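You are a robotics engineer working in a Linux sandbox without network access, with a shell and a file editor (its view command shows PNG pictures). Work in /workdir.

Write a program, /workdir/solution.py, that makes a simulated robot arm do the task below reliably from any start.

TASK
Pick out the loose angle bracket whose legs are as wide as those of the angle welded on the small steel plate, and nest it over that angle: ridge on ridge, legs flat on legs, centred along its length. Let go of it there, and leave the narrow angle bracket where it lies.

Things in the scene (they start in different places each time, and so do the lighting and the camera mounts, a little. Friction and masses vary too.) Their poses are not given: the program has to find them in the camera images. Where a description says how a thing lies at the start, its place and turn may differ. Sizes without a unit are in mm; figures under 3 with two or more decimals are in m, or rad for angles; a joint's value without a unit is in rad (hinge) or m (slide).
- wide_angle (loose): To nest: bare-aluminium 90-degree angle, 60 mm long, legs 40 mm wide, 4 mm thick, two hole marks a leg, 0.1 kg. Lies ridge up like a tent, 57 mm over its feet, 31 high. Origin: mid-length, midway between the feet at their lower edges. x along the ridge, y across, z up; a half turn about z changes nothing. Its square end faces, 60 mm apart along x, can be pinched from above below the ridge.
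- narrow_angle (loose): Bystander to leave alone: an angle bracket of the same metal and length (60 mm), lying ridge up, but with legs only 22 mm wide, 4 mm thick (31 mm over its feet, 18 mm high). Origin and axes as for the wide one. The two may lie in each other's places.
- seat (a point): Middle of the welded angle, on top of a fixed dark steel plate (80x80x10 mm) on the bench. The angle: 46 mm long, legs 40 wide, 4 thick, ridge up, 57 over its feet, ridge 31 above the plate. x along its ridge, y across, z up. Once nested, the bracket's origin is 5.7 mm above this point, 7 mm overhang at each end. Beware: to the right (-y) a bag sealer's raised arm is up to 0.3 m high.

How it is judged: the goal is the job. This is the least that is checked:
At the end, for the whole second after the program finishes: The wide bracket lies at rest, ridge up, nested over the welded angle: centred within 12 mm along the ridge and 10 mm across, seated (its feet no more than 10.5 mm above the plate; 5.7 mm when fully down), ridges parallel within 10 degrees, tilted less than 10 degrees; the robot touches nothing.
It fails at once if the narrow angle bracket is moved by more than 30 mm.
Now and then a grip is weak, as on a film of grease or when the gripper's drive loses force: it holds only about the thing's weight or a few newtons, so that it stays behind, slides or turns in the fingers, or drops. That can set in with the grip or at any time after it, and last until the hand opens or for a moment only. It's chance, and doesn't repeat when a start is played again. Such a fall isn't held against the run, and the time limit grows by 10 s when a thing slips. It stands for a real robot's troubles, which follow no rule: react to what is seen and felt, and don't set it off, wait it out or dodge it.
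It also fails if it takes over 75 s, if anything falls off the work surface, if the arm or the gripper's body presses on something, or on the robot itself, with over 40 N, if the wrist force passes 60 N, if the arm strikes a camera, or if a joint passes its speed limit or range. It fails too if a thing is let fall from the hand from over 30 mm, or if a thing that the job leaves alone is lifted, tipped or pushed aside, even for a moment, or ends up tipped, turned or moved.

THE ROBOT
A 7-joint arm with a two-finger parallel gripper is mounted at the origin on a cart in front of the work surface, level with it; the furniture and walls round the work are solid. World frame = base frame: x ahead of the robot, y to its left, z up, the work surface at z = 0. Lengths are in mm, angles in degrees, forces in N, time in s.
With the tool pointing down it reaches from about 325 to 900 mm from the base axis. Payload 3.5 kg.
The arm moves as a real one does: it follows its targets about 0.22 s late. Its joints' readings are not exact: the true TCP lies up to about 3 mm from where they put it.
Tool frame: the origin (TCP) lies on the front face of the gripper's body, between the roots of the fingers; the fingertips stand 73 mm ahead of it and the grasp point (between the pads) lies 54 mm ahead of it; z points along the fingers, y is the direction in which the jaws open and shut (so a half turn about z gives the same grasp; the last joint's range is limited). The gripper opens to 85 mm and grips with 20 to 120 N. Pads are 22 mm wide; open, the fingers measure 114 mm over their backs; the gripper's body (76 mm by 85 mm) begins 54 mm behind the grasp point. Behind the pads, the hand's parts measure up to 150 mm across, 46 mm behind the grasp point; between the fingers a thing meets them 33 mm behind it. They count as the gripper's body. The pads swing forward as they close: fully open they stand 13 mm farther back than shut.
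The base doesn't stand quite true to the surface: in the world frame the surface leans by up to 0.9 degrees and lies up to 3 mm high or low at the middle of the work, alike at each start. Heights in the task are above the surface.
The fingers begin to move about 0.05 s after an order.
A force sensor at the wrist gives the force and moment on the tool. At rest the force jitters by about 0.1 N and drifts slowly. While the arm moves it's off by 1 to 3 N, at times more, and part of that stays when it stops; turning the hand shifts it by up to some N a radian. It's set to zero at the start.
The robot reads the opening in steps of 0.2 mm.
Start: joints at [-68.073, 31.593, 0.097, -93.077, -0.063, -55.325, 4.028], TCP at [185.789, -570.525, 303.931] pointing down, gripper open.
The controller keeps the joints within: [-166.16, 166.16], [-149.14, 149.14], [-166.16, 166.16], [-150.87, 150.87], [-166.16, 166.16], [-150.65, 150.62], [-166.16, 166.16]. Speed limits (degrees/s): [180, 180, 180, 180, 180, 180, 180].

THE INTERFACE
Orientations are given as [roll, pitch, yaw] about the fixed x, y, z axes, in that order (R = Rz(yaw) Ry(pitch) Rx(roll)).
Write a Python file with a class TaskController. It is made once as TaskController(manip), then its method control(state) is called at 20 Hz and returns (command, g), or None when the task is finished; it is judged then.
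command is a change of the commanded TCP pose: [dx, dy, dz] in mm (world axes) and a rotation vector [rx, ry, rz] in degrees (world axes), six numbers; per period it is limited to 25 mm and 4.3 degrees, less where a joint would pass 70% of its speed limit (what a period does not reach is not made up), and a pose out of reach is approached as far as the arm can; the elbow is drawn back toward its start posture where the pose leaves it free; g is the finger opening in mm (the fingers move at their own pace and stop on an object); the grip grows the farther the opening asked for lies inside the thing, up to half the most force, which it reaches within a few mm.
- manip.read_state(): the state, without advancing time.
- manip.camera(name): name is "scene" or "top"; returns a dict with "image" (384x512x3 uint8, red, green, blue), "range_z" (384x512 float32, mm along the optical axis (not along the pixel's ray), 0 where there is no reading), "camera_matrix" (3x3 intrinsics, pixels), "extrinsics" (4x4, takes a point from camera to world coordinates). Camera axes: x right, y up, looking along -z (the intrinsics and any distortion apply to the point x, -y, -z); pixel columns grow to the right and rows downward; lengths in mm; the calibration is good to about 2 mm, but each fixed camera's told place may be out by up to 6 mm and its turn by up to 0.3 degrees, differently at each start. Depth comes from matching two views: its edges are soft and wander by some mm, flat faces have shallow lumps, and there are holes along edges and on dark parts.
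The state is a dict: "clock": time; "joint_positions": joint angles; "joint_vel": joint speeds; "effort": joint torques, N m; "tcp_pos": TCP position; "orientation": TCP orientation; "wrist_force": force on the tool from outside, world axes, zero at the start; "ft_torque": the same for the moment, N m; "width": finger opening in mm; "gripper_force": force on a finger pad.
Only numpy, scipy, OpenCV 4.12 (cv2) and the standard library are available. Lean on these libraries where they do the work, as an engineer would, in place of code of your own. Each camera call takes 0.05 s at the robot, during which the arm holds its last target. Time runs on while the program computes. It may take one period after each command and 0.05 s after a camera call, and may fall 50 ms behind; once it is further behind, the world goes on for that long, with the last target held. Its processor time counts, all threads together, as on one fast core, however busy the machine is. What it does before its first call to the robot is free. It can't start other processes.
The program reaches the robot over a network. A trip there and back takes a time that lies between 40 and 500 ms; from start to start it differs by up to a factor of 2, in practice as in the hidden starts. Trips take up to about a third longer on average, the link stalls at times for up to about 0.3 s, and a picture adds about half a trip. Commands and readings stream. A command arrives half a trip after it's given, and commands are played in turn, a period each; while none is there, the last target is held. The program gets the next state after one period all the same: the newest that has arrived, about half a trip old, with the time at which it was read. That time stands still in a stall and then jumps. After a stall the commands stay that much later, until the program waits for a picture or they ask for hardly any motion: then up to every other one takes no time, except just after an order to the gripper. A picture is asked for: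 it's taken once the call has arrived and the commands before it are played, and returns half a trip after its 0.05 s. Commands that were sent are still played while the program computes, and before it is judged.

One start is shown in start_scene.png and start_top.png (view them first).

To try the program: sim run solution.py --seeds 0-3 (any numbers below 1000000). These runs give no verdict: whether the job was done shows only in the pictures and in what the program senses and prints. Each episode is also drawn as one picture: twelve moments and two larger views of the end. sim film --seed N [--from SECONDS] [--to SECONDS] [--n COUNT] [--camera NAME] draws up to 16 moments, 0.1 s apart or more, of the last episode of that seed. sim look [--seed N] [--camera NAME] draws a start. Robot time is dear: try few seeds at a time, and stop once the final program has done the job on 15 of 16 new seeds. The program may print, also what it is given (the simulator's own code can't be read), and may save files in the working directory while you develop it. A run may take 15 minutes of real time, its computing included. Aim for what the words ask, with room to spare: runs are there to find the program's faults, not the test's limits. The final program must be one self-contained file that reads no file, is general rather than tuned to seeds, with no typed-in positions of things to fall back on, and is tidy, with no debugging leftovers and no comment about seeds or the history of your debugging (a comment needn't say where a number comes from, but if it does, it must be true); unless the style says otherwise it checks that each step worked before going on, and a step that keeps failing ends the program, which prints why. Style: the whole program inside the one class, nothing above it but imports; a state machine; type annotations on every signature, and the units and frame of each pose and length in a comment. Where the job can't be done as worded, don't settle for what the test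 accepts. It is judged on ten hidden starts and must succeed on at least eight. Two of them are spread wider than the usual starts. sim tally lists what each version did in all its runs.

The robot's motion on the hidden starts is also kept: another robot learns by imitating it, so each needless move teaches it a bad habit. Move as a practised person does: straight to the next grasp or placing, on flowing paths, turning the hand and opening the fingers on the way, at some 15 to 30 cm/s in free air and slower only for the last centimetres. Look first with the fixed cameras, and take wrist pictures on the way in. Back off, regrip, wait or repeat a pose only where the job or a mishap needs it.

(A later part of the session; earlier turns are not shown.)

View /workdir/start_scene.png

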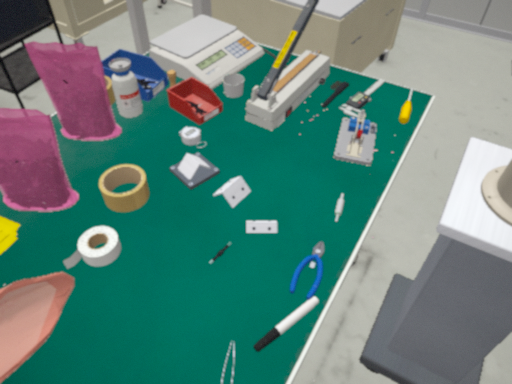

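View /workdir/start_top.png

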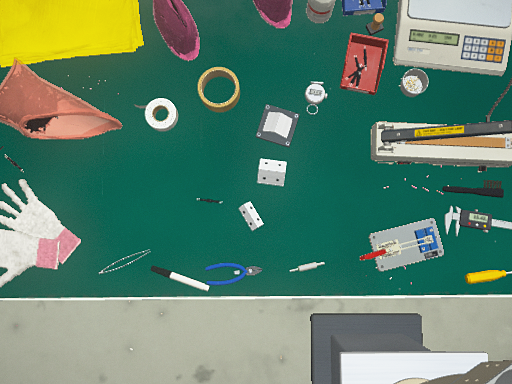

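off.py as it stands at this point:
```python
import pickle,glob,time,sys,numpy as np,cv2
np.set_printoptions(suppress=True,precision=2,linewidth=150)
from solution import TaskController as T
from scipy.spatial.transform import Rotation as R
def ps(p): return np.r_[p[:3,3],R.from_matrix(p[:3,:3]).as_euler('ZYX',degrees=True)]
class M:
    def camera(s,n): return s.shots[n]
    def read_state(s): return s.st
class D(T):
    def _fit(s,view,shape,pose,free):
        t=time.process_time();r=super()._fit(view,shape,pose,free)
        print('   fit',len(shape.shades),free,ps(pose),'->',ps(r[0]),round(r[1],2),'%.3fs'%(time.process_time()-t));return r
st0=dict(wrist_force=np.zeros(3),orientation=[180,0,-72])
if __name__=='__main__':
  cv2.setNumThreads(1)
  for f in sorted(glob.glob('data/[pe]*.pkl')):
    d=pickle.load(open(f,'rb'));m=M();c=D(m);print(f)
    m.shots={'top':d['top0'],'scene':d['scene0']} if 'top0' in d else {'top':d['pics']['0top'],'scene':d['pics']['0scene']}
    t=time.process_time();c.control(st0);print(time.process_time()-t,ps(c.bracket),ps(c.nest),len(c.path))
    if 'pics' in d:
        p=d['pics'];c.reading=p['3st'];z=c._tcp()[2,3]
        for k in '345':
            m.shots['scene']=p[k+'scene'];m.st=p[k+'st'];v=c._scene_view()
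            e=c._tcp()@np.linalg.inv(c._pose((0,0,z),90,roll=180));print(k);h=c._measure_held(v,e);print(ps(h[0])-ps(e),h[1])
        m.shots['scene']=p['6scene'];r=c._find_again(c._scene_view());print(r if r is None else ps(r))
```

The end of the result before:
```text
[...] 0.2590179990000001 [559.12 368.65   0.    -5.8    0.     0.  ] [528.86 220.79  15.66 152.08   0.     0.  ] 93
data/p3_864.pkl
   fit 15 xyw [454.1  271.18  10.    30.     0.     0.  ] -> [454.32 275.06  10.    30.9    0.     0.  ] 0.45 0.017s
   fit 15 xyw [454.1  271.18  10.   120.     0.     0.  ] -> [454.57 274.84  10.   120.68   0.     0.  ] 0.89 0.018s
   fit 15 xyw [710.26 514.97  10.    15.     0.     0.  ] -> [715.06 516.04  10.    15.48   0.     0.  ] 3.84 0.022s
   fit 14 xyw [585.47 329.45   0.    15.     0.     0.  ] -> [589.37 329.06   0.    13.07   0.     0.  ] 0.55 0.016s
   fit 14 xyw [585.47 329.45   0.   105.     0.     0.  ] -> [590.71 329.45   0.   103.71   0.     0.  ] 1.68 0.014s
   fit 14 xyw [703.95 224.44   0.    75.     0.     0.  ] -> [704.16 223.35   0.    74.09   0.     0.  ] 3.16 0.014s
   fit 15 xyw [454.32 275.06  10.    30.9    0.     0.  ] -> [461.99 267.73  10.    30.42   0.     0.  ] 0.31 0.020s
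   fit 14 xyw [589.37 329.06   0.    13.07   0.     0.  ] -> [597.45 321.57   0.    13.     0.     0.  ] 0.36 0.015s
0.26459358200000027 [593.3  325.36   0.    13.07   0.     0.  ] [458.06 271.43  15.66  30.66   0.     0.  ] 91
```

```bash
cd /workdir; mkdir -p runs; cat > dev.py <<'E'
import sys; sys.path.insert(0,'/workdir')
import pickle,numpy as np,solution
from scipy.spatial.transform import Rotation as R
np.set_printoptions(suppress=True,precision=1,linewidth=160)
def ps(p): return np.r_[p[:3,3],R.from_matrix(p[:3,:3]).as_euler('ZYX',degrees=True)]
class M:
    def __init__(s,m): s.m=m; s.ev=[]
    def camera(s,n): r=s.m.camera(n); s.ev.append((n,r)); return r
    def read_state(s): r=s.m.read_state(); s.ev.append(('read',r)); return r
class TaskController(solution.TaskController):
    def __init__(s,m): super().__init__(M(m)); s.log=[]; s.tl=[]
    def _enter(s,step):
        s.tl.append('%s@%.1f'%(step.__name__[1:] if step else 'end',s.reading['clock'])); super()._enter(step)
    def _start_release(s):
        print('release gap %.1f'%(s._tcp()[2,3]-s.seated[2,3]),'push',s.reading['wrist_force']-s.free_force); super()._start_release()
    def _fit(s,v,sh,p,free):
        r=super()._fit(v,sh,p,free)
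        if s.grasps: print('  ',s.step.__name__,free,ps(np.linalg.inv(p)@r[0]),round(r[1],2))
        return r
    def control(s,st):
        s.manip.ev.append(('state',st))
        r=super().control(st)
        s.log.append(dict(st,target=s.target.copy(),g=s.opening,step=s.step and s.step.__name__,cmd=r and r[0]))
        if r is None:
            n='%d_%d'%tuple(s.nest[:2,3]);print(n,' '.join(s.tl))
            pickle.dump(dict(ev=s.manip.ev,log=s.log),open('/workdir/runs/%s.pkl'%n,'wb'))
        return r
E
sim run dev.py --seeds 0-3
```

```text
seed 0: ran (13.85 s, 0.34 s of it while the program computed)
  peaks (forces smoothed over 0.04 s; joint_speed as a share of its limit): {'wrist_N': 27.48, 'joint_speed': 0.21}
  printed:
       _aim xy [1.5 0.4 0.  0.  0.  0. ] 0.4
       _aim xyzr [ 0.1 -0.7  0.6  0.   0.  -3.9] 0.39
    release gap 0.8 push [-1.   1.8 12.1]
       _inspect xyzwpr [-0.3  0.1  1.   1.   0.6 -0.1] 0.15
    Nested: -0.3 mm along, 0.1 mm across, 1.0 mm high, turned 1.0 and tilted 0.7 degrees.
    424_218 approach@0.0 grip@5.7 carry@6.7 aim@8.6 lower@9.1 release@10.6 withdraw@11.0 inspect@11.8 end@12.4
seed 1: ran (14.2 s, 0.35 s of it while the program computed)
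  peaks (forces smoothed over 0.04 s; joint_speed as a share of its limit): {'wrist_N': 19.32, 'joint_speed': 0.24}
  printed:
       _aim xy [-2.9  2.6  0.   0.   0.   0. ] 0.43
       _aim xyzr [-0.1 -0.3  0.8 -0.   0.   2.8] 0.4
    release gap 1.1 push [ 0.9 -3.3  4.3]
       _inspect xyzwpr [ 0.5  0.9 -1.   0.1 -0.5  5.9] 0.16
    Nested: 0.5 mm along, 0.9 mm across, -1.0 mm high, turned 0.1 and tilted 6.0 degrees.
    458_271 approach@0.0 grip@5.8 carry@7.0 aim@8.6 lower@9.2 release@10.7 withdraw@11.2 inspect@12.0 end@12.7
seed 2: ran (21.94 s, 0.69 s of it while the program computed)
  peaks (forces smoothed over 0.04 s; joint_speed as a share of its limit): {'wrist_N': 22.36, 'joint_speed': 0.21}
  printed:
    Looking again: the bracket slipped out of the fingers.
       _search xyzwpr [  7.7  -2.2  -4.7  -7.6 -14.9  -3.7] 0.38
       _search xyzwpr [ 2.1 -5.9 -0.1 -4.6 -2.5 -2.1] 0.22
       _search xyzwpr [ 3.3 -8.9 -2.  13.9 -0.1 -8.9] 2.34
       _search xyw [-1.   0.6  0.  -0.6  0.   0. ] 0.32
    Fetching the bracket, which is off its seat by -38.0 mm along, 146.5 mm across, -15.7 mm high, turned 22.8 and tilted 0.0 degrees.
       _aim xy [ 3.9  1.2  0.   0.   0.  -0. ] 0.34
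       _aim xyzr [ 1.1 -1.  -0.4  0.   0.  -3.1] 0.34
    release gap 1.2 push [-0.6  2.3 10.6]
       _inspect xyzwpr [-0.4 -1.3  1.7  3.5 -2.5 -8.1] 0.31
       _inspect xyzwpr [  5.8   1.7   5.1   9.  -13.5  -5.9] 2.86
    Looking again: the bracket isn't seen on the seat.
       _search xyzwpr [-0.5 -1.2  1.5  3.2 -2.8 -8. ] 0.36
       _search xyzwpr [-1.1 -0.2  1.4  0.4  0.5 -0.6] 0.18
    Nested: -1.1 mm along, -0.2 mm across, 1.4 mm high, turned 0.4 and tilted 0.8 degrees.
    528_220 approach@0.0 grip@5.8 carry@7.0 back_off@7.9 search@9.0 approach@9.6 grip@10.8 carry@11.9 aim@13.5 lower@14.1 release@15.6 withdraw@16.1 inspect@16.8 back_off@17.6 search@18.3 back_off@18.9 search@19.8 end@20.4
seed 3: ran (14.22 s, 0.32 s of it while the program computed)
  peaks (forces smoothed over 0.04 s; joint_speed as a share of its limit): {'wrist_N': 5.4, 'joint_speed': 0.25}
  printed:
       _aim xy [-4.4  0.1 -0.   0.   0.   0. ] 0.52
       _aim xyzr [ 0.4 -2.8 -0.6  0.   0.  -7.4] 0.49
    The bracket has slid 1 mm and turned 7 degrees in the fingers.
    release gap -6.0 push [0.5 0.5 3.5]
       _inspect xyzwpr [-0.3  1.  -0.2  1.9 -0.8  3.1] 0.12
    Nested: -0.3 mm along, 1.0 mm across, -0.2 mm high, turned 1.9 and tilted 3.2 degrees.
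    525_178 approach@0.0 grip@5.4 carry@6.3 aim@8.0 lower@8.4 release@11.2 withdraw@11.5 inspect@12.3 end@12.8
seed 0 drawn, picture: /workdir/pics/film_15_0.png
seed 1 drawn, picture: /workdir/pics/film_15_1.png
seed 2 drawn, picture: /workdir/pics/film_15_2.png
seed 3 drawn, picture: /workdir/pics/film_15_3.png
4 run
```

```bash
cd /workdir; cat > show.py <<'E'
from off import *
import dev
# replay a logged run through the present code, drawing each later picture with the fits
def replay(f,cls):
    d=pickle.load(open(f,'rb'));return d
rows=[]
for f in sys.argv[1:]:
    d=pickle.load(open(f,'rb'));ev=d['ev'];m=M();c=T(m)
    pics=[e for e in ev if e[0] in('top','scene')]
    m.shots=dict(pics[:2]);c.control(ev[0][1]);row=[]
    for n,p in pics[1:][:3]+pics[4:][-2:]:
        v=c._view(p,c.scene_pose,c.scene_background);b=c._window(v,c._moved(c.nest,(0,0,15)))
        im=v.rgb.astype(np.uint8)[b][...,::-1];h=v.hidden[b]
        im=cv2.resize(im,(360,360),interpolation=cv2.INTER_NEAREST);h=cv2.resize(h.astype(np.uint8),(360,360),interpolation=cv2.INTER_NEAREST)
        cv2.drawContours(im,cv2.findContours(h,cv2.RETR_LIST,cv2.CHAIN_APPROX_NONE)[0],-1,(0,0,255))
        row.append(im)
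    rows.append(np.hstack(row+[np.zeros((360,360,3),np.uint8)]*(5-len(row))))
cv2.imwrite('a.png',np.vstack(rows))
E
python3 show.py runs/424_218.pkl runs/458_271.pkl runs/528_220.pkl runs/525_178.pkl
cat > lg.py <<'E'
import pickle,sys,numpy as np
np.set_printoptions(suppress=True,precision=1,linewidth=160)
d=pickle.load(open(sys.argv[1],'rb'))
for l in d['log']:
    if float(sys.argv[2])<=l['clock']<=float(sys.argv[3]): print('%.2f'%l['clock'],l['step'],l['target'][:3,3],l['tcp_pos'],l['wrist_force'],l['g'],round(l['width'],1),round(l['gripper_force'],1))
E
python3 lg.py runs/424_218.pkl 5.3 11.2; python3 lg.py runs/525_178.pkl 5.8 11.5;python3 lg.py runs/528_220.pkl 6.5 8.2
```

View /workdir/a.png

View /workdir/pics/film_15_2.png

```text
5.33 _approach [551.8 393.2  97.8] [539.8 362.4 181.9] [-7.2 -9.  -0.8] 85.0 85.0 0.0
5.38 _approach [551.8 393.2  94. ] [542.4 371.3 175.3] [-7.9 -8.  -0.5] 85.0 85.0 0.0
5.42 _approach [551.8 393.2  91. ] [543.9 377.1 169.4] [-8.2 -8.  -0.7] 85.0 85.0 0.0
5.48 _approach [551.8 393.2  88. ] [545.7 383.1 160.7] [-8.3 -9.9  0.4] 85.0 85.0 0.0
5.53 _approach [551.8 393.2  85. ] [546.9 386.6 152.5] [-7.2 -9.1  1.3] 85.0 85.0 0.0
5.58 _approach [551.8 393.2  82. ] [547.7 388.8 143.6] [-8.4 -8.9  1. ] 85.0 85.0 0.0
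5.63 _approach [551.8 393.2  79.8] [548.1 390.  134.3] [-9.1 -8.4 -0.2] 85.0 85.0 0.0
5.68 _approach [551.8 393.2  79. ] [548.3 390.8 125.2] [-6.9 -8.1  1. ] 85.0 85.0 0.0
5.73 _grip [551.8 393.2  79. ] [548.6 391.2 117. ] [-6.7 -9.9  0.7] 85.0 85.0 0.0
5.78 _grip [551.8 393.2  79. ] [549.  391.4 111.1] [ -7.6 -10.5  -0.5] 85.0 85.0 0.0
5.83 _grip [551.8 393.2  79. ] [549.7 391.5 105.2] [ -7.3 -10.3  -0.3] 85.0 85.0 0.0
5.88 _grip [551.8 393.2  79. ] [550.2 391.7  99.8] [ -7.7 -10.3   0.6] 85.0 85.0 0.0
5.92 _grip [551.8 393.2  79. ] [550.5 392.   96.6] [-7.1 -9.4  1. ] 82.0 85.0 0.0
5.98 _grip [551.8 393.2  79. ] [550.9 392.3  92.7] [-7.1 -9.   0.4] 79.0 85.0 0.0
6.03 _grip [551.8 393.2  79. ] [551.1 392.4  89.5] [-7.5 -9.3  0. ] 76.0 85.0 0.0
6.08 _grip [551.8 393.2  79. ] [551.1 392.4  86.6] [-7.7 -8.7 -0.6] 73.0 85.0 0.0
6.12 _grip [551.8 393.2  79. ] [551.  392.4  84.7] [-8.  -9.  -0.5] 72.0 85.0 0.0
6.18 _grip [551.8 393.2  79. ] [551.  392.4  82.8] [-8.  -9.4  0. ] 69.0 85.0 0.0
6.23 _grip [551.8 393.2  79. ] [551.1 392.4  82. ] [-8.1 -9.6 -0.2] 66.0 85.0 0.0
6.28 _grip [551.8 393.2  79. ] [551.2 392.6  81.6] [-8.2 -9.4 -0.5] 63.0 83.0 0.0
6.33 _grip [551.8 393.2  79. ] [551.3 392.6  81.3] [-7.9 -9.4 -0.2] 60.0 80.0 0.0
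6.38 _grip [551.8 393.2  79. ] [551.4 392.6  81.1] [-7.7 -9.3 -0.5] 57.0 76.9 0.0
6.42 _grip [551.8 393.2  79. ] [551.4 392.6  81. ] [-7.9 -9.4 -0.7] 56.0 74.6 0.0
6.47 _grip [551.8 393.2  79. ] [551.3 392.6  80.8] [-7.9 -9.1 -0.1] 56.0 72.5 0.0
6.53 _grip [551.8 393.2  79. ] [551.3 392.7  80.6] [-8.  -9.5 -0.2] 56.0 69.9 0.0
6.58 _grip [551.8 393.2  79. ] [551.3 392.6  80.5] [-8.  -9.4 -0.4] 56.0 67.6 0.0
6.63 _grip [551.8 393.2  79. ] [551.2 392.6  80.4] [-8.3 -8.8 -0.3] 56.0 63.8 0.0
6.68 _grip [551.8 393.2  79. ] [551.1 392.7  80.3] [-7.4 -9.5 -0. ] 56.0 60.9 0.0
6.73 _carry [551.8 393.2  79.7] [551.2 392.7  80.6] [-11.3 -10.4  10.7] 56.0 58.6 52.9
6.78 _carry [551.8 393.2  81.8] [551.6 392.9  80.9] [-8.1 -9.6  0.4] 56.0 58.2 64.1
6.83 _carry [551.8 393.2  85.4] [551.7 392.9  80.8] [-8.7 -9.1  4.1] 56.0 58.2 64.6
6.88 _carry [551.7 393.1  90.3] [551.7 392.9  80.8] [-8.2 -9.3  5.3] 56.0 58.2 64.5
6.93 _carry [551.4 392.6  96.6] [551.7 392.9  80.8] [-8.5 -9.   5.5] 56.0 58.2 64.7
6.97 _carry [550.3 391.2 104.2] [551.7 392.9  80.8] [-8.7 -9.2  6.2] 56.0 58.2 64.6
7.03 _carry [548.2 388.3 111.8] [551.6 392.9  80.8] [-8.7 -9.2  6. ] 56.0 58.2 64.6
7.08 _carry [545.  383.9 118.2] [551.6 392.9  80.8] [-8.7 -9.4  6.3] 56.0 58.2 64.6
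7.12 _carry [540.5 377.7 123.9] [551.6 392.9  80.8] [-8.7 -9.5  5.6] 56.0 58.2 64.6
7.18 _carry [534.6 369.6 128.7] [551.6 392.9  80.9] [-7.4 -8.8  1.7] 56.0 58.2 64.4
7.23 _carry [527.6 360.1 132.6] [551.1 392.6  81. ] [-7.3 -8.2 -1.5] 56.0 58.2 64.1
7.28 _carry [519.9 349.4 135.6] [549.9 391.8  81.8] [-8.  -9.6 -2.6] 56.0 58.2 64.2
7.33 _carry [512.  338.6 137.9] [549.5 391.6  83.9] [-7.3 -9.1 -2.4] 56.0 58.2 64.2
7.38 _carry [504.  327.7 139.6] [549.5 391.4  89.2] [-8.1 -8.9 -1.8] 56.0 58.2 64.2
7.43 _carry [496.  316.8 140.9] [549.7 391.1  95.4] [-7.9 -7.8 -1.8] 56.0 58.2 64.2
7.47 _carry [488.  305.8 141.9] [549.6 390.5 100.1] [-8.  -7.5 -1.5] 56.0 58.2 64.2
7.53 _carry [480.  294.9 142.5] [547.5 387.4 109.4] [-6.9 -7.9 -1.4] 56.0 58.2 64.2
7.58 _carry [472.  283.9 142.9] [544.2 383.4 115.7] [-5.7 -8.3 -2. ] 56.0 58.2 64.2
7.63 _carry [464.  272.9 143. ] [539.4 377.8 121.3] [-8.2 -8.8 -1.7] 56.0 58.2 64.2
7.67 _carry [456.2 262.2 142.8] [536.  373.5 124.7] [-8.8 -8.5 -2.4] 56.0 58.2 64.2
7.73 _carry [449.1 252.5 142.3] [528.5 362.8 130.6] [-8.2 -7.5 -0.7] 56.0 58.2 64.2
7.78 _carry [442.9 243.9 141.5] [523.1 355.1 133.7] [-7.8 -8.8 -1.2] 56.0 58.2 64.2
7.83 _carry [437.5 236.5 140.4] [515.  343.7 137.1] [-7.1 -8.3 -1.1] 56.0 58.2 64.2
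7.88 _carry [433.  230.3 139.1] [507.7 333.5 139.4] [-7.2 -8.   0.4] 56.0 58.2 64.2
7.93 _carry [429.3 225.4 137.5] [500.2 323.  141.1] [-8.1 -6.6  0.4] 56.0 58.2 64.2
7.98 _carry [426.6 221.7 135.7] [492.5 312.3 142.4] [ -9.6 -10.3  -1.3] 56.0 58.2 64.2
8.03 _carry [424.9 219.3 133.7] [484.8 301.5 143.3] [ -7.7 -10.7  -2.2] 56.0 58.2 64.2
8.07 _carry [424.3 218.5 131.8] [478.3 292.5 143.8] [-7.7 -8.2 -1.6] 56.0 58.2 64.2
8.12 _carry [424.3 218.4 131.1] [470.5 281.7 144.1] [-8.9 -9.9 -0.4] 56.0 58.2 64.2
8.18 _carry [424.3 218.4 131.1] [461.8 269.5 144. ] [-8.2 -8.9 -1.2] 56.0 58.2 64.2
8.22 _carry [424.3 218.4 131.1] [455.9 261.4 143.7] [-8.3 -9.5 -0.1] 56.0 58.2 64.2
8.28 _carry [424.3 218.4 131.1] [448.5 251.1 143. ] [ -6.8 -10.4  -2. ] 56.0 58.2 64.2
8.33 _carry [424.3 218.4 131.1] [442.8 243.3 142.1] [ -7.5 -12.6  -0.4] 56.0 58.2 64.2
8.38 _carry [424.3 218.4 131.1] [438.7 237.7 141.1] [ -8.3 -12.   -1.2] 56.0 58.2 64.2
8.43 _carry [424.3 218.4 131.1] [433.8 231.1 139.5] [ -8.9 -11.5  -1.2] 56.0 58.2 64.2
8.48 _carry [424.3 218.4 131.1] [430.6 226.8 137.8] [ -8.3 -11.1  -0.5] 56.0 58.2 64.2
8.53 _carry [424.3 218.4 131.1] [428.4 223.9 136. ] [ -7.8 -10.   -1.9] 56.0 58.2 64.2
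8.58 _aim [424.3 218.4 131.1] [426.9 222.  134.3] [ -7.6 -10.2  -2.1] 56.0 58.2 64.2
8.62 _lower [424.2 218.5 130.4] [426.1 220.7 133. ] [ -7.5 -11.2  -2.1] 56.0 58.2 64.2
9.19 _lower [423.9 218.6 128.2] [423.1 217.3 129.5] [ -7.5 -10.3  -1.3] 56.0 58.2 64.2
9.25 _lower [423.6 218.7 124.9] [423.2 217.3 129.5] [ -7.5 -10.2  -1.3] 56.0 58.2 64.2
9.30 _lower [423.3 218.8 121.4] [423.2 217.3 129.5] [ -7.4 -10.2  -1.4] 56.0 58.2 64.2
9.35 _lower [423.1 218.8 118. ] [423.2 217.3 129.5] [ -7.3 -10.2  -1.4] 56.0 58.2 64.2
9.40 _lower [423.  218.9 114.5] [423.2 217.3 129.5] [ -7.4 -10.2  -1.3] 56.0 58.2 64.2
9.45 _lower [422.9 218.9 111.1] [423.2 217.3 129.5] [ -7.4 -10.2  -1.4] 56.0 58.2 64.2
9.45 _lower [422.8 218.9 107.6] [423.2 217.3 129.5] [ -7.4 -10.2  -1.4] 56.0 58.2 64.2
9.54 _lower [422.8 219.  104.2] [423.2 217.3 129.5] [ -7.3 -10.1  -1.5] 56.0 58.2 64.2
9.60 _lower [422.8 219.  100.8] [423.1 217.2 129.1] [ -7.  -10.5  -0.4] 56.0 58.2 64.2
9.65 _lower [422.8 219.   98.4] [423.  217.3 128.1] [ -6.9 -10.8  -0.7] 56.0 58.2 64.2
9.70 _lower [422.8 219.   97.5] [423.  217.5 126.3] [-7.  -9.9 -1.2] 56.0 58.2 64.2
9.75 _lower [422.8 219.   97.1] [422.7 217.6 124. ] [ -7.5 -10.5  -1.2] 56.0 58.2 64.2
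9.80 _lower [422.8 219.   96.6] [422.5 217.7 121.4] [ -7.5 -10.   -0.9] 56.0 58.2 64.2
9.84 _lower [422.8 219.   96.2] [422.5 217.8 119.2] [-7.3 -9.8 -0.6] 56.0 58.2 64.2
9.90 _lower [422.8 219.   95.8] [422.3 217.9 115.7] [-8.3 -9.7 -1.7] 56.0 58.2 64.2
9.94 _lower [422.8 219.   95.3] [422.1 218.  113. ] [-7.8 -9.4 -2. ] 56.0 58.2 64.2
10.00 _lower [422.8 219.   94.9] [422.  218.  109.1] [-7.4 -9.1 -1.8] 56.0 58.2 64.2
10.05 _lower [422.8 219.   94.4] [421.8 218.  105.8] [-7.5 -9.2 -1.8] 56.0 58.2 64.2
10.10 _lower [422.8 219.   94. ] [421.5 217.9 102.7] [ -6.9 -10.1  -1.6] 56.0 58.2 64.2
10.15 _lower [422.8 219.   93.6] [421.4 217.8 100.1] [-7.4 -9.3 -2.4] 56.0 58.2 64.2
10.20 _lower [422.8 219.   93.6] [421.4 217.8  98.3] [-7.7 -9.7 -1.9] 56.0 58.2 64.2
10.25 _lower [422.8 219.   93.6] [421.6 217.9  97.1] [ -8.2 -10.   -1.5] 56.0 58.2 64.2
10.30 _lower [422.8 219.   93.6] [421.7 218.   96.3] [ -7.3 -10.4  -1.1] 56.0 58.2 64.2
10.34 _lower [422.8 219.   93.6] [421.9 218.1  95.8] [ -7.4 -10.3  -1.6] 56.0 58.2 64.2
10.40 _lower [422.8 219.   93.6] [422.1 218.2  95.2] [-7.5 -9.5 -0.4] 56.0 58.2 64.3
10.44 _lower [422.8 219.   93.6] [422.3 218.4  94.8] [-7.2 -9.  -0.1] 56.0 58.2 64.3
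10.49 _lower [422.8 219.   93.6] [422.6 218.6  94.4] [-6.6 -9.3  0.9] 56.0 58.2 64.4
10.55 _release [422.8 219.   93.6] [422.6 218.7  94.2] [-8.6 -8.5 10.9] 78.0 58.2 65.2
10.60 _release [422.8 219.   93.6] [422.7 218.6  94.1] [-9.8 -8.6 19.3] 78.0 58.2 65.9
10.65 _release [422.8 219.   93.6] [422.7 218.6  94.1] [-10.5  -8.5  21.3] 78.0 58.2 66.1
10.68 _release [422.8 219.   93.6] [422.7 218.7  94.1] [-10.9  -8.6  23.4] 78.0 58.2 66.3
10.73 _release [422.8 219.   93.6] [422.7 218.6  94.1] [-11.5  -8.6  24.4] 78.0 58.2 66.4
10.80 _release [422.8 219.   93.6] [422.7 218.6  94.1] [-12.1  -8.6  26.2] 78.0 58.2 66.6
10.85 _release [422.8 219.   93.6] [422.7 218.6  94.1] [-12.3  -8.7  26.7] 78.0 58.2 66.6
10.90 _release [422.8 219.   93.6] [422.7 218.6  94.1] [-12.5  -8.7  27.5] 78.0 58.2 66.7
10.95 _release [422.8 219.   93.6] [422.3 218.4  92.9] [ -7.4 -10.7  -0.4] 78.0 64.0 0.0
10.99 _withdraw [422.8 219.   94.3] [422.  218.1  92.3] [ -7.6 -10.4  -1. ] 78.0 69.9 0.0
11.04 _withdraw [422.8 219.   96.3] [422.1 218.1  92.3] [ -7.2 -10.4   0.3] 78.0 76.7 0.0
11.10 _withdraw [422.8 219.   99.6] [422.2 218.3  92.1] [ -7.4 -10.4  -0.5] 78.0 77.9 0.0
11.14 _withdraw [422.8 219.  104.3] [422.2 218.2  92. ] [ -7.9 -10.3  -0.3] 78.0 77.9 0.0
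11.20 _withdraw [422.8 219.  110.3] [422.3 218.3  92.1] [ -7.4 -10.   -0.3] 78.0 77.9 0.0
5.83 _grip [624.9 285.9  79. ] [624.1 285.6  81.4] [-0.4  0.4 -0.4] 67.0 85.0 0.0
5.87 _grip [624.9 285.9  79. ] [624.2 285.7  81.1] [-0.5  0.6 -0.4] 64.0 82.5 0.0
5.92 _grip [624.9 285.9  79. ] [624.3 285.7  80.9] [-0.9  0.5 -0.4] 61.0 79.6 0.0
5.96 _grip [624.9 285.9  79. ] [624.3 285.7  80.8] [-0.5  0.3 -0.4] 58.0 76.9 0.0
6.02 _grip [624.9 285.9  79. ] [624.3 285.8  80.6] [-0.6  0.4 -0.5] 56.0 73.5 0.0
6.07 _grip [624.9 285.9  79. ] [624.2 285.7  80.4] [-0.7  0.3 -0.3] 56.0 70.6 0.0
6.12 _grip [624.9 285.9  79. ] [624.2 285.7  80.3] [-0.5  0.2 -0.3] 56.0 67.4 0.0
6.17 _grip [624.9 285.9  79. ] [624.2 285.7  80.1] [-0.6  0.4 -0.2] 56.0 64.5 0.0
6.21 _grip [624.9 285.9  79. ] [624.2 285.7  80. ] [-0.6  0.2 -0.2] 56.0 62.0 0.0
6.26 _carry [624.9 285.9  79.7] [624.2 285.7  80.1] [-2.5  1.5 13.1] 56.0 59.2 28.5
6.32 _carry [624.9 285.9  82. ] [624.6 285.9  80.6] [-0.9  0.4  1.8] 56.0 58.2 63.6
6.36 _carry [624.9 285.8  85.7] [624.6 285.9  80.5] [-1.2  0.5  5.1] 56.0 58.2 64.0
6.42 _carry [624.8 285.7  90.9] [624.6 285.9  80.5] [-1.   0.5  4.7] 56.0 58.2 63.9
6.47 _carry [624.5 285.4  97.5] [624.6 285.9  80.4] [-0.9  0.5  5.6] 56.0 58.2 64.1
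6.52 _carry [623.5 284.4 105.6] [624.6 285.9  80.3] [-0.3  0.4  0.1] 56.0 58.8 41.4
6.57 _carry [621.3 282.  114. ] [624.4 285.9  79.9] [0.  0.8 2.5] 56.0 59.2 30.0
6.62 _carry [618.  278.4 121.1] [624.4 285.8  79.9] [0.1 0.7 1. ] 56.0 59.2 28.5
6.67 _carry [613.2 273.2 127.1] [624.  285.7  79.9] [0.1 1.  0.1] 56.0 59.2 28.2
6.72 _carry [606.7 266.3 132.1] [623.1 285.5  80.1] [-0.7  0.7 -2.2] 56.0 59.2 28.1
6.77 _carry [599.9 258.8 135.6] [622.4 285.2  81.7] [-0.4  1.2 -2.3] 56.0 59.2 28.1
6.81 _carry [593.5 251.9 137.9] [622.3 285.1  84.6] [-0.2  0.5 -2.5] 56.0 59.2 28.1
6.87 _carry [587.4 245.3 139.5] [622.5 285.   90.6] [-0.2  0.4 -3.2] 56.0 59.2 28.1
6.92 _carry [581.4 238.8 140.8] [622.7 284.6  97.4] [ 1.4  0.4 -1.7] 56.0 59.2 28.1
6.97 _carry [575.3 232.3 141.7] [622.  283.4 104.9] [ 0.7  2.3 -1.8] 56.0 59.2 28.0
7.02 _carry [569.1 225.6 142.4] [620.  281.  112.4] [ 1.7  0.2 -0.6] 56.0 59.2 28.0
7.07 _carry [562.5 218.5 142.8] [616.7 277.3 119.1] [ 0.8  0.4 -0.4] 56.0 59.2 28.0
7.12 _carry [555.3 210.6 142.9] [611.9 272.3 125. ] [ 1.6  1.9 -2.3] 56.0 59.2 28.0
7.16 _carry [547.7 202.5 142.4] [607.4 267.5 129.3] [-0.6 -0.2 -2.3] 56.0 59.2 28.0
7.21 _carry [541.2 195.5 141.5] [602.  261.6 133.4] [-0.1  1.  -1.5] 56.0 59.2 28.0
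7.26 _carry [535.7 189.6 140.2] [596.2 255.4 136.7] [ 0.1  0.5 -1.9] 56.0 59.2 28.0
7.32 _carry [531.4 184.8 138.4] [589.2 248.1 139.4] [-0.7 -0.3 -0.8] 56.0 59.2 28.0
7.32 _carry [528.2 181.4 136.2] [589.2 248.1 139.4] [-0.7 -0.3 -0.8] 56.0 59.2 28.0
7.41 _carry [526.3 179.4 133.8] [578.  236.5 142.1] [ 0.2  0.2 -2.4] 56.0 59.2 28.0
7.46 _carry [525.7 178.7 131.7] [571.7 229.8 143. ] [-0.1  0.6 -0.8] 56.0 59.2 28.0
7.52 _carry [525.7 178.7 131. ] [564.  221.6 143.6] [ 2.3  0.5 -3.2] 56.0 59.2 28.0
7.57 _carry [525.7 178.7 131. ] [557.1 214.3 143.7] [ 0.3 -0.4 -2.1] 56.0 59.2 28.0
7.62 _carry [525.7 178.7 131. ] [551.  207.5 143.6] [-0.3 -0.5 -1.8] 56.0 59.2 28.0
7.67 _carry [525.7 178.7 131. ] [545.8 201.7 143.2] [-0.9 -2.  -0.9] 56.0 59.2 28.0
7.72 _carry [525.7 178.7 131. ] [540.8 196.4 142.3] [-0.  -1.8 -1.2] 56.0 59.2 28.0
7.75 _carry [525.7 178.7 131. ] [537.7 193.2 141.5] [-0.6 -0.7 -1.2] 56.0 59.2 28.0
7.81 _carry [525.7 178.7 131. ] [533.1 188.8 139.6] [-0.9 -2.7 -0.4] 56.0 59.2 28.0
7.86 _carry [525.7 178.7 131. ] [530.2 185.7 137.4] [-0.8 -1.8 -1.2] 56.0 59.2 28.0
7.92 _carry [525.7 178.7 131. ] [527.9 183.  135.2] [-0.7 -0.4 -1. ] 56.0 59.2 28.0
7.97 _aim [525.7 178.7 131. ] [527.  181.2 134. ] [-0.3 -0.2 -1. ] 56.0 59.2 28.0
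8.02 _lower [525.4 179.1 130.4] [526.4 179.9 133. ] [-0.2 -0.7 -1. ] 56.0 59.2 28.0
8.51 _lower [524.7 180.1 128.7] [524.3 178.4 130.2] [ 0.4 -0.4 -1.4] 56.0 59.2 28.0
8.56 _lower [523.8 181.5 125.8] [524.3 178.4 130.2] [ 0.5 -0.2 -1.6] 56.0 59.2 28.0
8.60 _lower [523.  182.7 122.7] [524.3 178.4 130.3] [ 0.3 -0.2 -1.5] 56.0 59.2 28.0
8.66 _lower [522.3 183.7 119.5] [524.3 178.4 130.3] [ 0.3 -0.1 -1.6] 56.0 59.2 28.0
8.70 _lower [521.8 184.5 116.2] [524.3 178.4 130.3] [ 0.3 -0.2 -1.6] 56.0 59.2 28.0
8.76 _lower [521.5 185.  112.8] [524.3 178.4 130.3] [ 0.3 -0.1 -1.5] 56.0 59.2 28.0
8.81 _lower [521.2 185.4 109.4] [524.4 178.4 130.3] [ 0.2 -0.3 -1.5] 56.0 59.2 28.0
8.86 _lower [521.1 185.6 106. ] [524.5 178.3 130.2] [ 0.3 -0.4 -1.5] 56.0 59.2 28.0
8.91 _lower [521.  185.7 102.7] [524.4 178.4 129.6] [ 1.2 -0.9 -1.2] 56.0 59.2 28.0
8.95 _lower [520.9 185.8 100.5] [523.6 178.7 128.2] [ 0.6 -0.9 -0.9] 56.0 59.2 28.0
9.01 _lower [520.9 185.8  99.6] [522.6 180.  125.3] [ 1.3 -1.  -1.5] 56.0 59.2 28.0
9.06 _lower [520.9 185.8  99.2] [521.7 181.7 122.1] [ 1.1  0.6 -1.7] 56.0 59.2 28.0
9.11 _lower [520.9 185.8  98.7] [520.7 183.6 118.5] [ 1.6 -0.  -2. ] 56.0 59.2 28.0
9.16 _lower [520.9 185.8  98.3] [519.8 185.3 114.8] [ 0.8  0.3 -1.1] 56.0 59.2 28.0
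9.21 _lower [520.9 185.8  97.9] [519.2 186.2 111.3] [ 0.1  0.6 -1.1] 56.0 59.2 28.0
9.26 _lower [520.9 185.8  97.4] [519.1 186.3 108.2] [-0.2  0.3 -1.6] 56.0 59.2 28.0
9.31 _lower [520.9 185.8  97. ] [519.1 186.  105.4] [-0.4 -1.1 -1. ] 56.0 59.2 28.0
9.36 _lower [520.9 185.8  96.5] [519.3 185.6 103.2] [-0.3 -0.2 -1.3] 56.0 59.2 28.0
9.41 _lower [520.9 185.8  96.1] [519.6 185.4 101.7] [-0.2 -0.4 -1.5] 56.0 59.2 28.0
9.45 _lower [520.9 185.8  95.6] [520.  185.3 100.8] [-0.1 -0.5 -1.3] 56.0 59.2 28.0
9.49 _lower [520.9 185.8  95.2] [520.4 185.1 100.3] [ 0.2 -0.4 -1.3] 56.0 59.2 28.0
9.56 _lower [520.9 185.8  94.8] [520.9 184.8  99.7] [ 0.6 -0.8 -0.7] 56.0 59.2 28.0
9.61 _lower [520.9 185.8  94.3] [520.9 184.9  99.2] [ 0.2 -0.2 -0.7] 56.0 59.2 28.0
9.66 _lower [520.9 185.8  93.9] [520.7 185.4  98.6] [ 0.1  0.1 -0.9] 56.0 59.2 28.0
9.71 _lower [520.9 185.8  93.4] [520.4 185.7  97.8] [-0.   0.1 -1. ] 56.0 59.2 27.9
9.76 _lower [520.9 185.8  93. ] [520.3 185.8  97.2] [ 0.3  0.2 -0.6] 56.0 59.2 27.8
9.80 _lower [520.9 185.8  92.6] [520.2 185.8  96.7] [ 0.1  0.2 -0.9] 56.0 59.2 27.7
9.86 _lower [520.9 185.8  92.1] [520.1 185.7  96. ] [ 0.2 -0.1 -1.1] 56.0 59.2 27.6
9.91 _lower [520.9 185.8  91.8] [520.1 185.5  95.5] [ 0.6 -0.8  0.5] 56.0 59.2 27.7
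9.96 _lower [520.9 185.8  91.8] [520.1 185.3  95.1] [ 0.3 -1.1  0.2] 56.0 59.2 27.8
10.01 _lower [520.9 185.8  91.8] [520.1 185.1  94.7] [ 0.4 -1.4  0.4] 56.0 59.2 28.0
10.05 _lower [520.9 185.8  91.8] [520.1 185.1  94.3] [ 0.5 -1.1  0.6] 56.0 59.2 28.2
10.11 _lower [520.9 185.8  91.8] [520.1 185.1  93.7] [ 0.4 -1.2  0.5] 56.0 59.2 28.5
10.16 _lower [520.9 185.8  91.8] [520.1 185.2  93.2] [ 0.5 -1.5  0.6] 56.0 59.2 28.8
10.21 _lower [520.9 185.8  91.8] [520.  185.3  92.7] [ 0.2 -1.   2.2] 56.0 59.2 27.9
10.26 _lower [520.9 185.8  91.8] [520.  185.5  92.3] [ 0.3 -1.3  2.5] 56.0 59.2 28.2
10.31 _lower [520.9 185.8  91.8] [520.  185.7  91.9] [-0.2 -1.   2.3] 56.0 59.2 28.0
10.36 _lower [520.9 185.8  91.4] [520.  185.7  91.7] [ 0.  -0.8  2.2] 56.0 59.2 28.0
10.40 _lower [520.9 185.8  91. ] [520.  185.7  91.5] [ 0.1 -0.4  2.1] 56.0 59.2 28.0
10.46 _lower [520.9 185.8  90.5] [520.  185.8  91.3] [-0.2 -0.4  2.3] 56.0 59.2 28.0
10.52 _lower [520.9 185.8  90.1] [520.  185.8  91.1] [ 0.2 -0.2  2.3] 56.0 59.2 28.0
10.56 _lower [520.9 185.8  89.6] [520.  185.8  91. ] [0.4 0.2 2.4] 56.0 59.2 28.0
10.61 _lower [520.9 185.8  89.2] [520.  185.8  90.9] [ 0.7 -0.1  2.2] 56.0 59.2 28.0
10.66 _lower [520.9 185.8  88.8] [520.  185.8  90.8] [0.7 0.1 2.2] 56.0 59.2 28.0
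10.70 _lower [520.9 185.8  88.8] [520.  185.8  90.7] [0.9 0.1 2.2] 56.0 59.2 28.0
10.76 _lower [520.9 185.8  88.8] [520.  185.8  90.6] [0.8 0.2 2. ] 56.0 59.2 28.0
10.81 _lower [520.9 185.8  88.8] [520.  185.7  90.4] [0.8 0.3 2.2] 56.0 59.2 28.0
10.86 _lower [520.9 185.8  88.8] [520.  185.7  90.2] [1.  0.2 2.1] 56.0 59.2 28.0
10.91 _lower [520.9 185.8  88.8] [520.  185.7  90.1] [ 0.7 -0.1  2.4] 56.0 59.2 28.0
10.96 _lower [520.9 185.8  88.8] [520.  185.7  89.9] [ 0.4 -0.   2.5] 56.0 59.2 28.0
11.01 _lower [520.9 185.8  88.8] [520.  185.7  89.7] [0.7 0.1 2.3] 56.0 59.2 28.0
11.05 _lower [520.9 185.8  88.8] [520.  185.7  89.3] [ 0.5 -0.   2.5] 56.0 59.2 28.0
11.11 _lower [520.9 185.8  88.8] [520.  185.7  88.9] [ 0.6 -0.1  2.3] 56.0 59.4 28.0
11.16 _release [520.9 185.8  88.8] [520.  185.7  88.7] [0.8 0.  2.1] 78.0 59.4 28.0
11.21 _release [520.9 185.8  88.8] [520.  185.7  88.5] [1.  0.1 2.4] 78.0 59.4 28.0
11.26 _release [520.9 185.8  88.8] [520.1 185.7  88.4] [ 0.9 -0.   2.3] 78.0 59.4 28.0
11.31 _release [520.9 185.8  88.8] [520.1 185.7  88.3] [1.  0.1 2.2] 78.0 59.4 28.0
11.36 _release [520.9 185.8  88.8] [520.1 185.7  88.2] [1.  0.1 2.4] 78.0 59.4 28.0
11.41 _release [520.9 185.8  88.8] [520.  185.6  88.1] [1.3 0.2 2.2] 78.0 59.4 28.0
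11.46 _release [520.9 185.8  88.8] [519.7 185.6  87.8] [-0.5 -0.2 -0.1] 78.0 62.8 0.0
6.52 _grip [559.1 368.6  79. ] [558.3 368.   80.2] [-2.6  1.9 -0.2] 60.0 77.7 0.0
6.55 _grip [559.1 368.6  79. ] [558.3 368.   80.1] [-2.3  2.  -0.2] 57.0 76.2 0.0
6.62 _grip [559.1 368.6  79. ] [558.3 368.   79.9] [-2.7  1.8 -0.2] 56.0 72.5 0.0
6.66 _grip [559.1 368.6  79. ] [558.3 367.9  79.8] [-2.7  1.9 -0.1] 56.0 72.0 0.0
6.71 _grip [559.1 368.6  79. ] [558.2 367.9  79.6] [-2.3  2.1 -0.2] 56.0 72.0 0.0
6.77 _grip [559.1 368.6  79. ] [558.2 367.9  79.5] [-2.2  2.1 -0.3] 56.0 70.6 0.0
6.81 _grip [559.1 368.6  79. ] [558.2 367.9  79.4] [-2.1  2.   0.1] 56.0 68.5 0.0
6.87 _grip [559.1 368.6  79. ] [558.1 367.9  79.3] [-2.3  2.   0.1] 56.0 64.7 0.0
6.92 _grip [559.1 368.6  79. ] [558.1 367.9  79.3] [-2.5  1.9  0.1] 56.0 61.7 0.0
6.96 _grip [559.1 368.6  79. ] [558.2 367.9  79.3] [-3.1  2.   5.4] 56.0 59.6 11.7
7.01 _carry [559.1 368.6  79.7] [558.7 368.2  80. ] [-1.7  2.1  0.1] 56.0 58.2 64.1
7.05 _carry [559.1 368.6  82. ] [558.6 368.2  79.7] [-2.8  2.5  7.6] 56.0 58.2 64.7
7.12 _carry [559.1 368.6  85.7] [558.6 368.2  79.8] [-2.3  2.2  3.2] 56.0 58.2 64.4
7.16 _carry [559.1 368.5  91. ] [558.6 368.2  79.7] [-2.9  2.2  5.8] 56.0 58.2 64.5
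7.21 _carry [559.  368.   97.7] [558.6 368.2  79.8] [-2.7  2.2  5.6] 56.0 58.2 64.5
7.26 _carry [558.7 366.6 105.7] [558.6 368.2  79.7] [-2.9  2.1  6.3] 56.0 58.2 64.6
7.31 _carry [558.  363.3 114.2] [558.6 368.2  79.7] [-2.7  2.2  5.7] 56.0 58.2 64.6
7.36 _carry [557.  358.4 121.2] [558.6 368.2  79.6] [-2.1  2.7  0.2] 56.0 59.0 33.6
7.40 _carry [555.6 351.2 127.3] [558.2 368.   79. ] [-2.3  2.1  0.4] 56.0 59.9 8.2
7.45 _carry [553.6 341.8 132.3] [557.9 367.9  78.7] [-2.3  2.   0.3] 56.0 59.9 5.8
7.49 _carry [551.3 330.2 136.2] [557.8 367.8  78.8] [-2.2  2.2 -0.5] 56.0 59.9 5.5
7.56 _carry [548.6 317.1 139.1] [557.4 367.6  79.3] [-2.   2.1 -0.5] 56.0 59.9 5.2
7.61 _carry [545.8 303.5 141.2] [557.1 367.3  80.5] [-2.   1.8 -0.2] 56.0 59.9 5.0
7.64 _carry [543.  289.9 142.5] [556.9 367.2  82.1] [-2.2  1.7 -0.9] 56.0 59.9 4.8
7.69 _carry [540.2 276.3 143.2] [556.9 367.   86. ] [-2.6  2.  -1.6] 56.0 59.9 4.2
7.76 _carry [537.7 263.9 143.2] [556.9 366.5  93.6] [-4.2  2.6 -1.9] 56.0 59.9 2.3
7.81 _carry [535.4 252.9 142.8] [557.3 365.7 100.8] [-3.9  1.7  0.3] 56.0 57.1 0.0
7.86 _back_off [535.4 252.9 143.5] [557.2 363.9 108.5] [-4.   2.2  0.3] 85.0 56.1 0.0
7.90 _back_off [535.5 253.3 145.6] [556.5 361.  114.5] [-4.1  1.6  0.7] 85.0 56.1 0.0
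7.93 _back_off [535.8 254.7 148.8] [555.7 357.5 118.9] [-3.5  2.7 -0. ] 85.0 56.1 0.0
8.00 _back_off [536.4 257.8 152.6] [553.7 347.3 126.4] [-2.5  3.5  2.1] 85.0 56.1 0.0
8.06 _back_off [537.4 262.6 156.7] [551.2 335.3 131.5] [-3.1  2.7  2. ] 85.0 56.1 0.0
8.12 _back_off [538.8 269.1 160.8] [548.7 321.9 135.5] [-0.8  2.5  2.7] 85.0 56.1 0.0
8.15 _back_off [540.5 277.3 164.8] [547.2 313.8 137.3] [-1.9  0.7  1.4] 85.0 56.1 0.0
```

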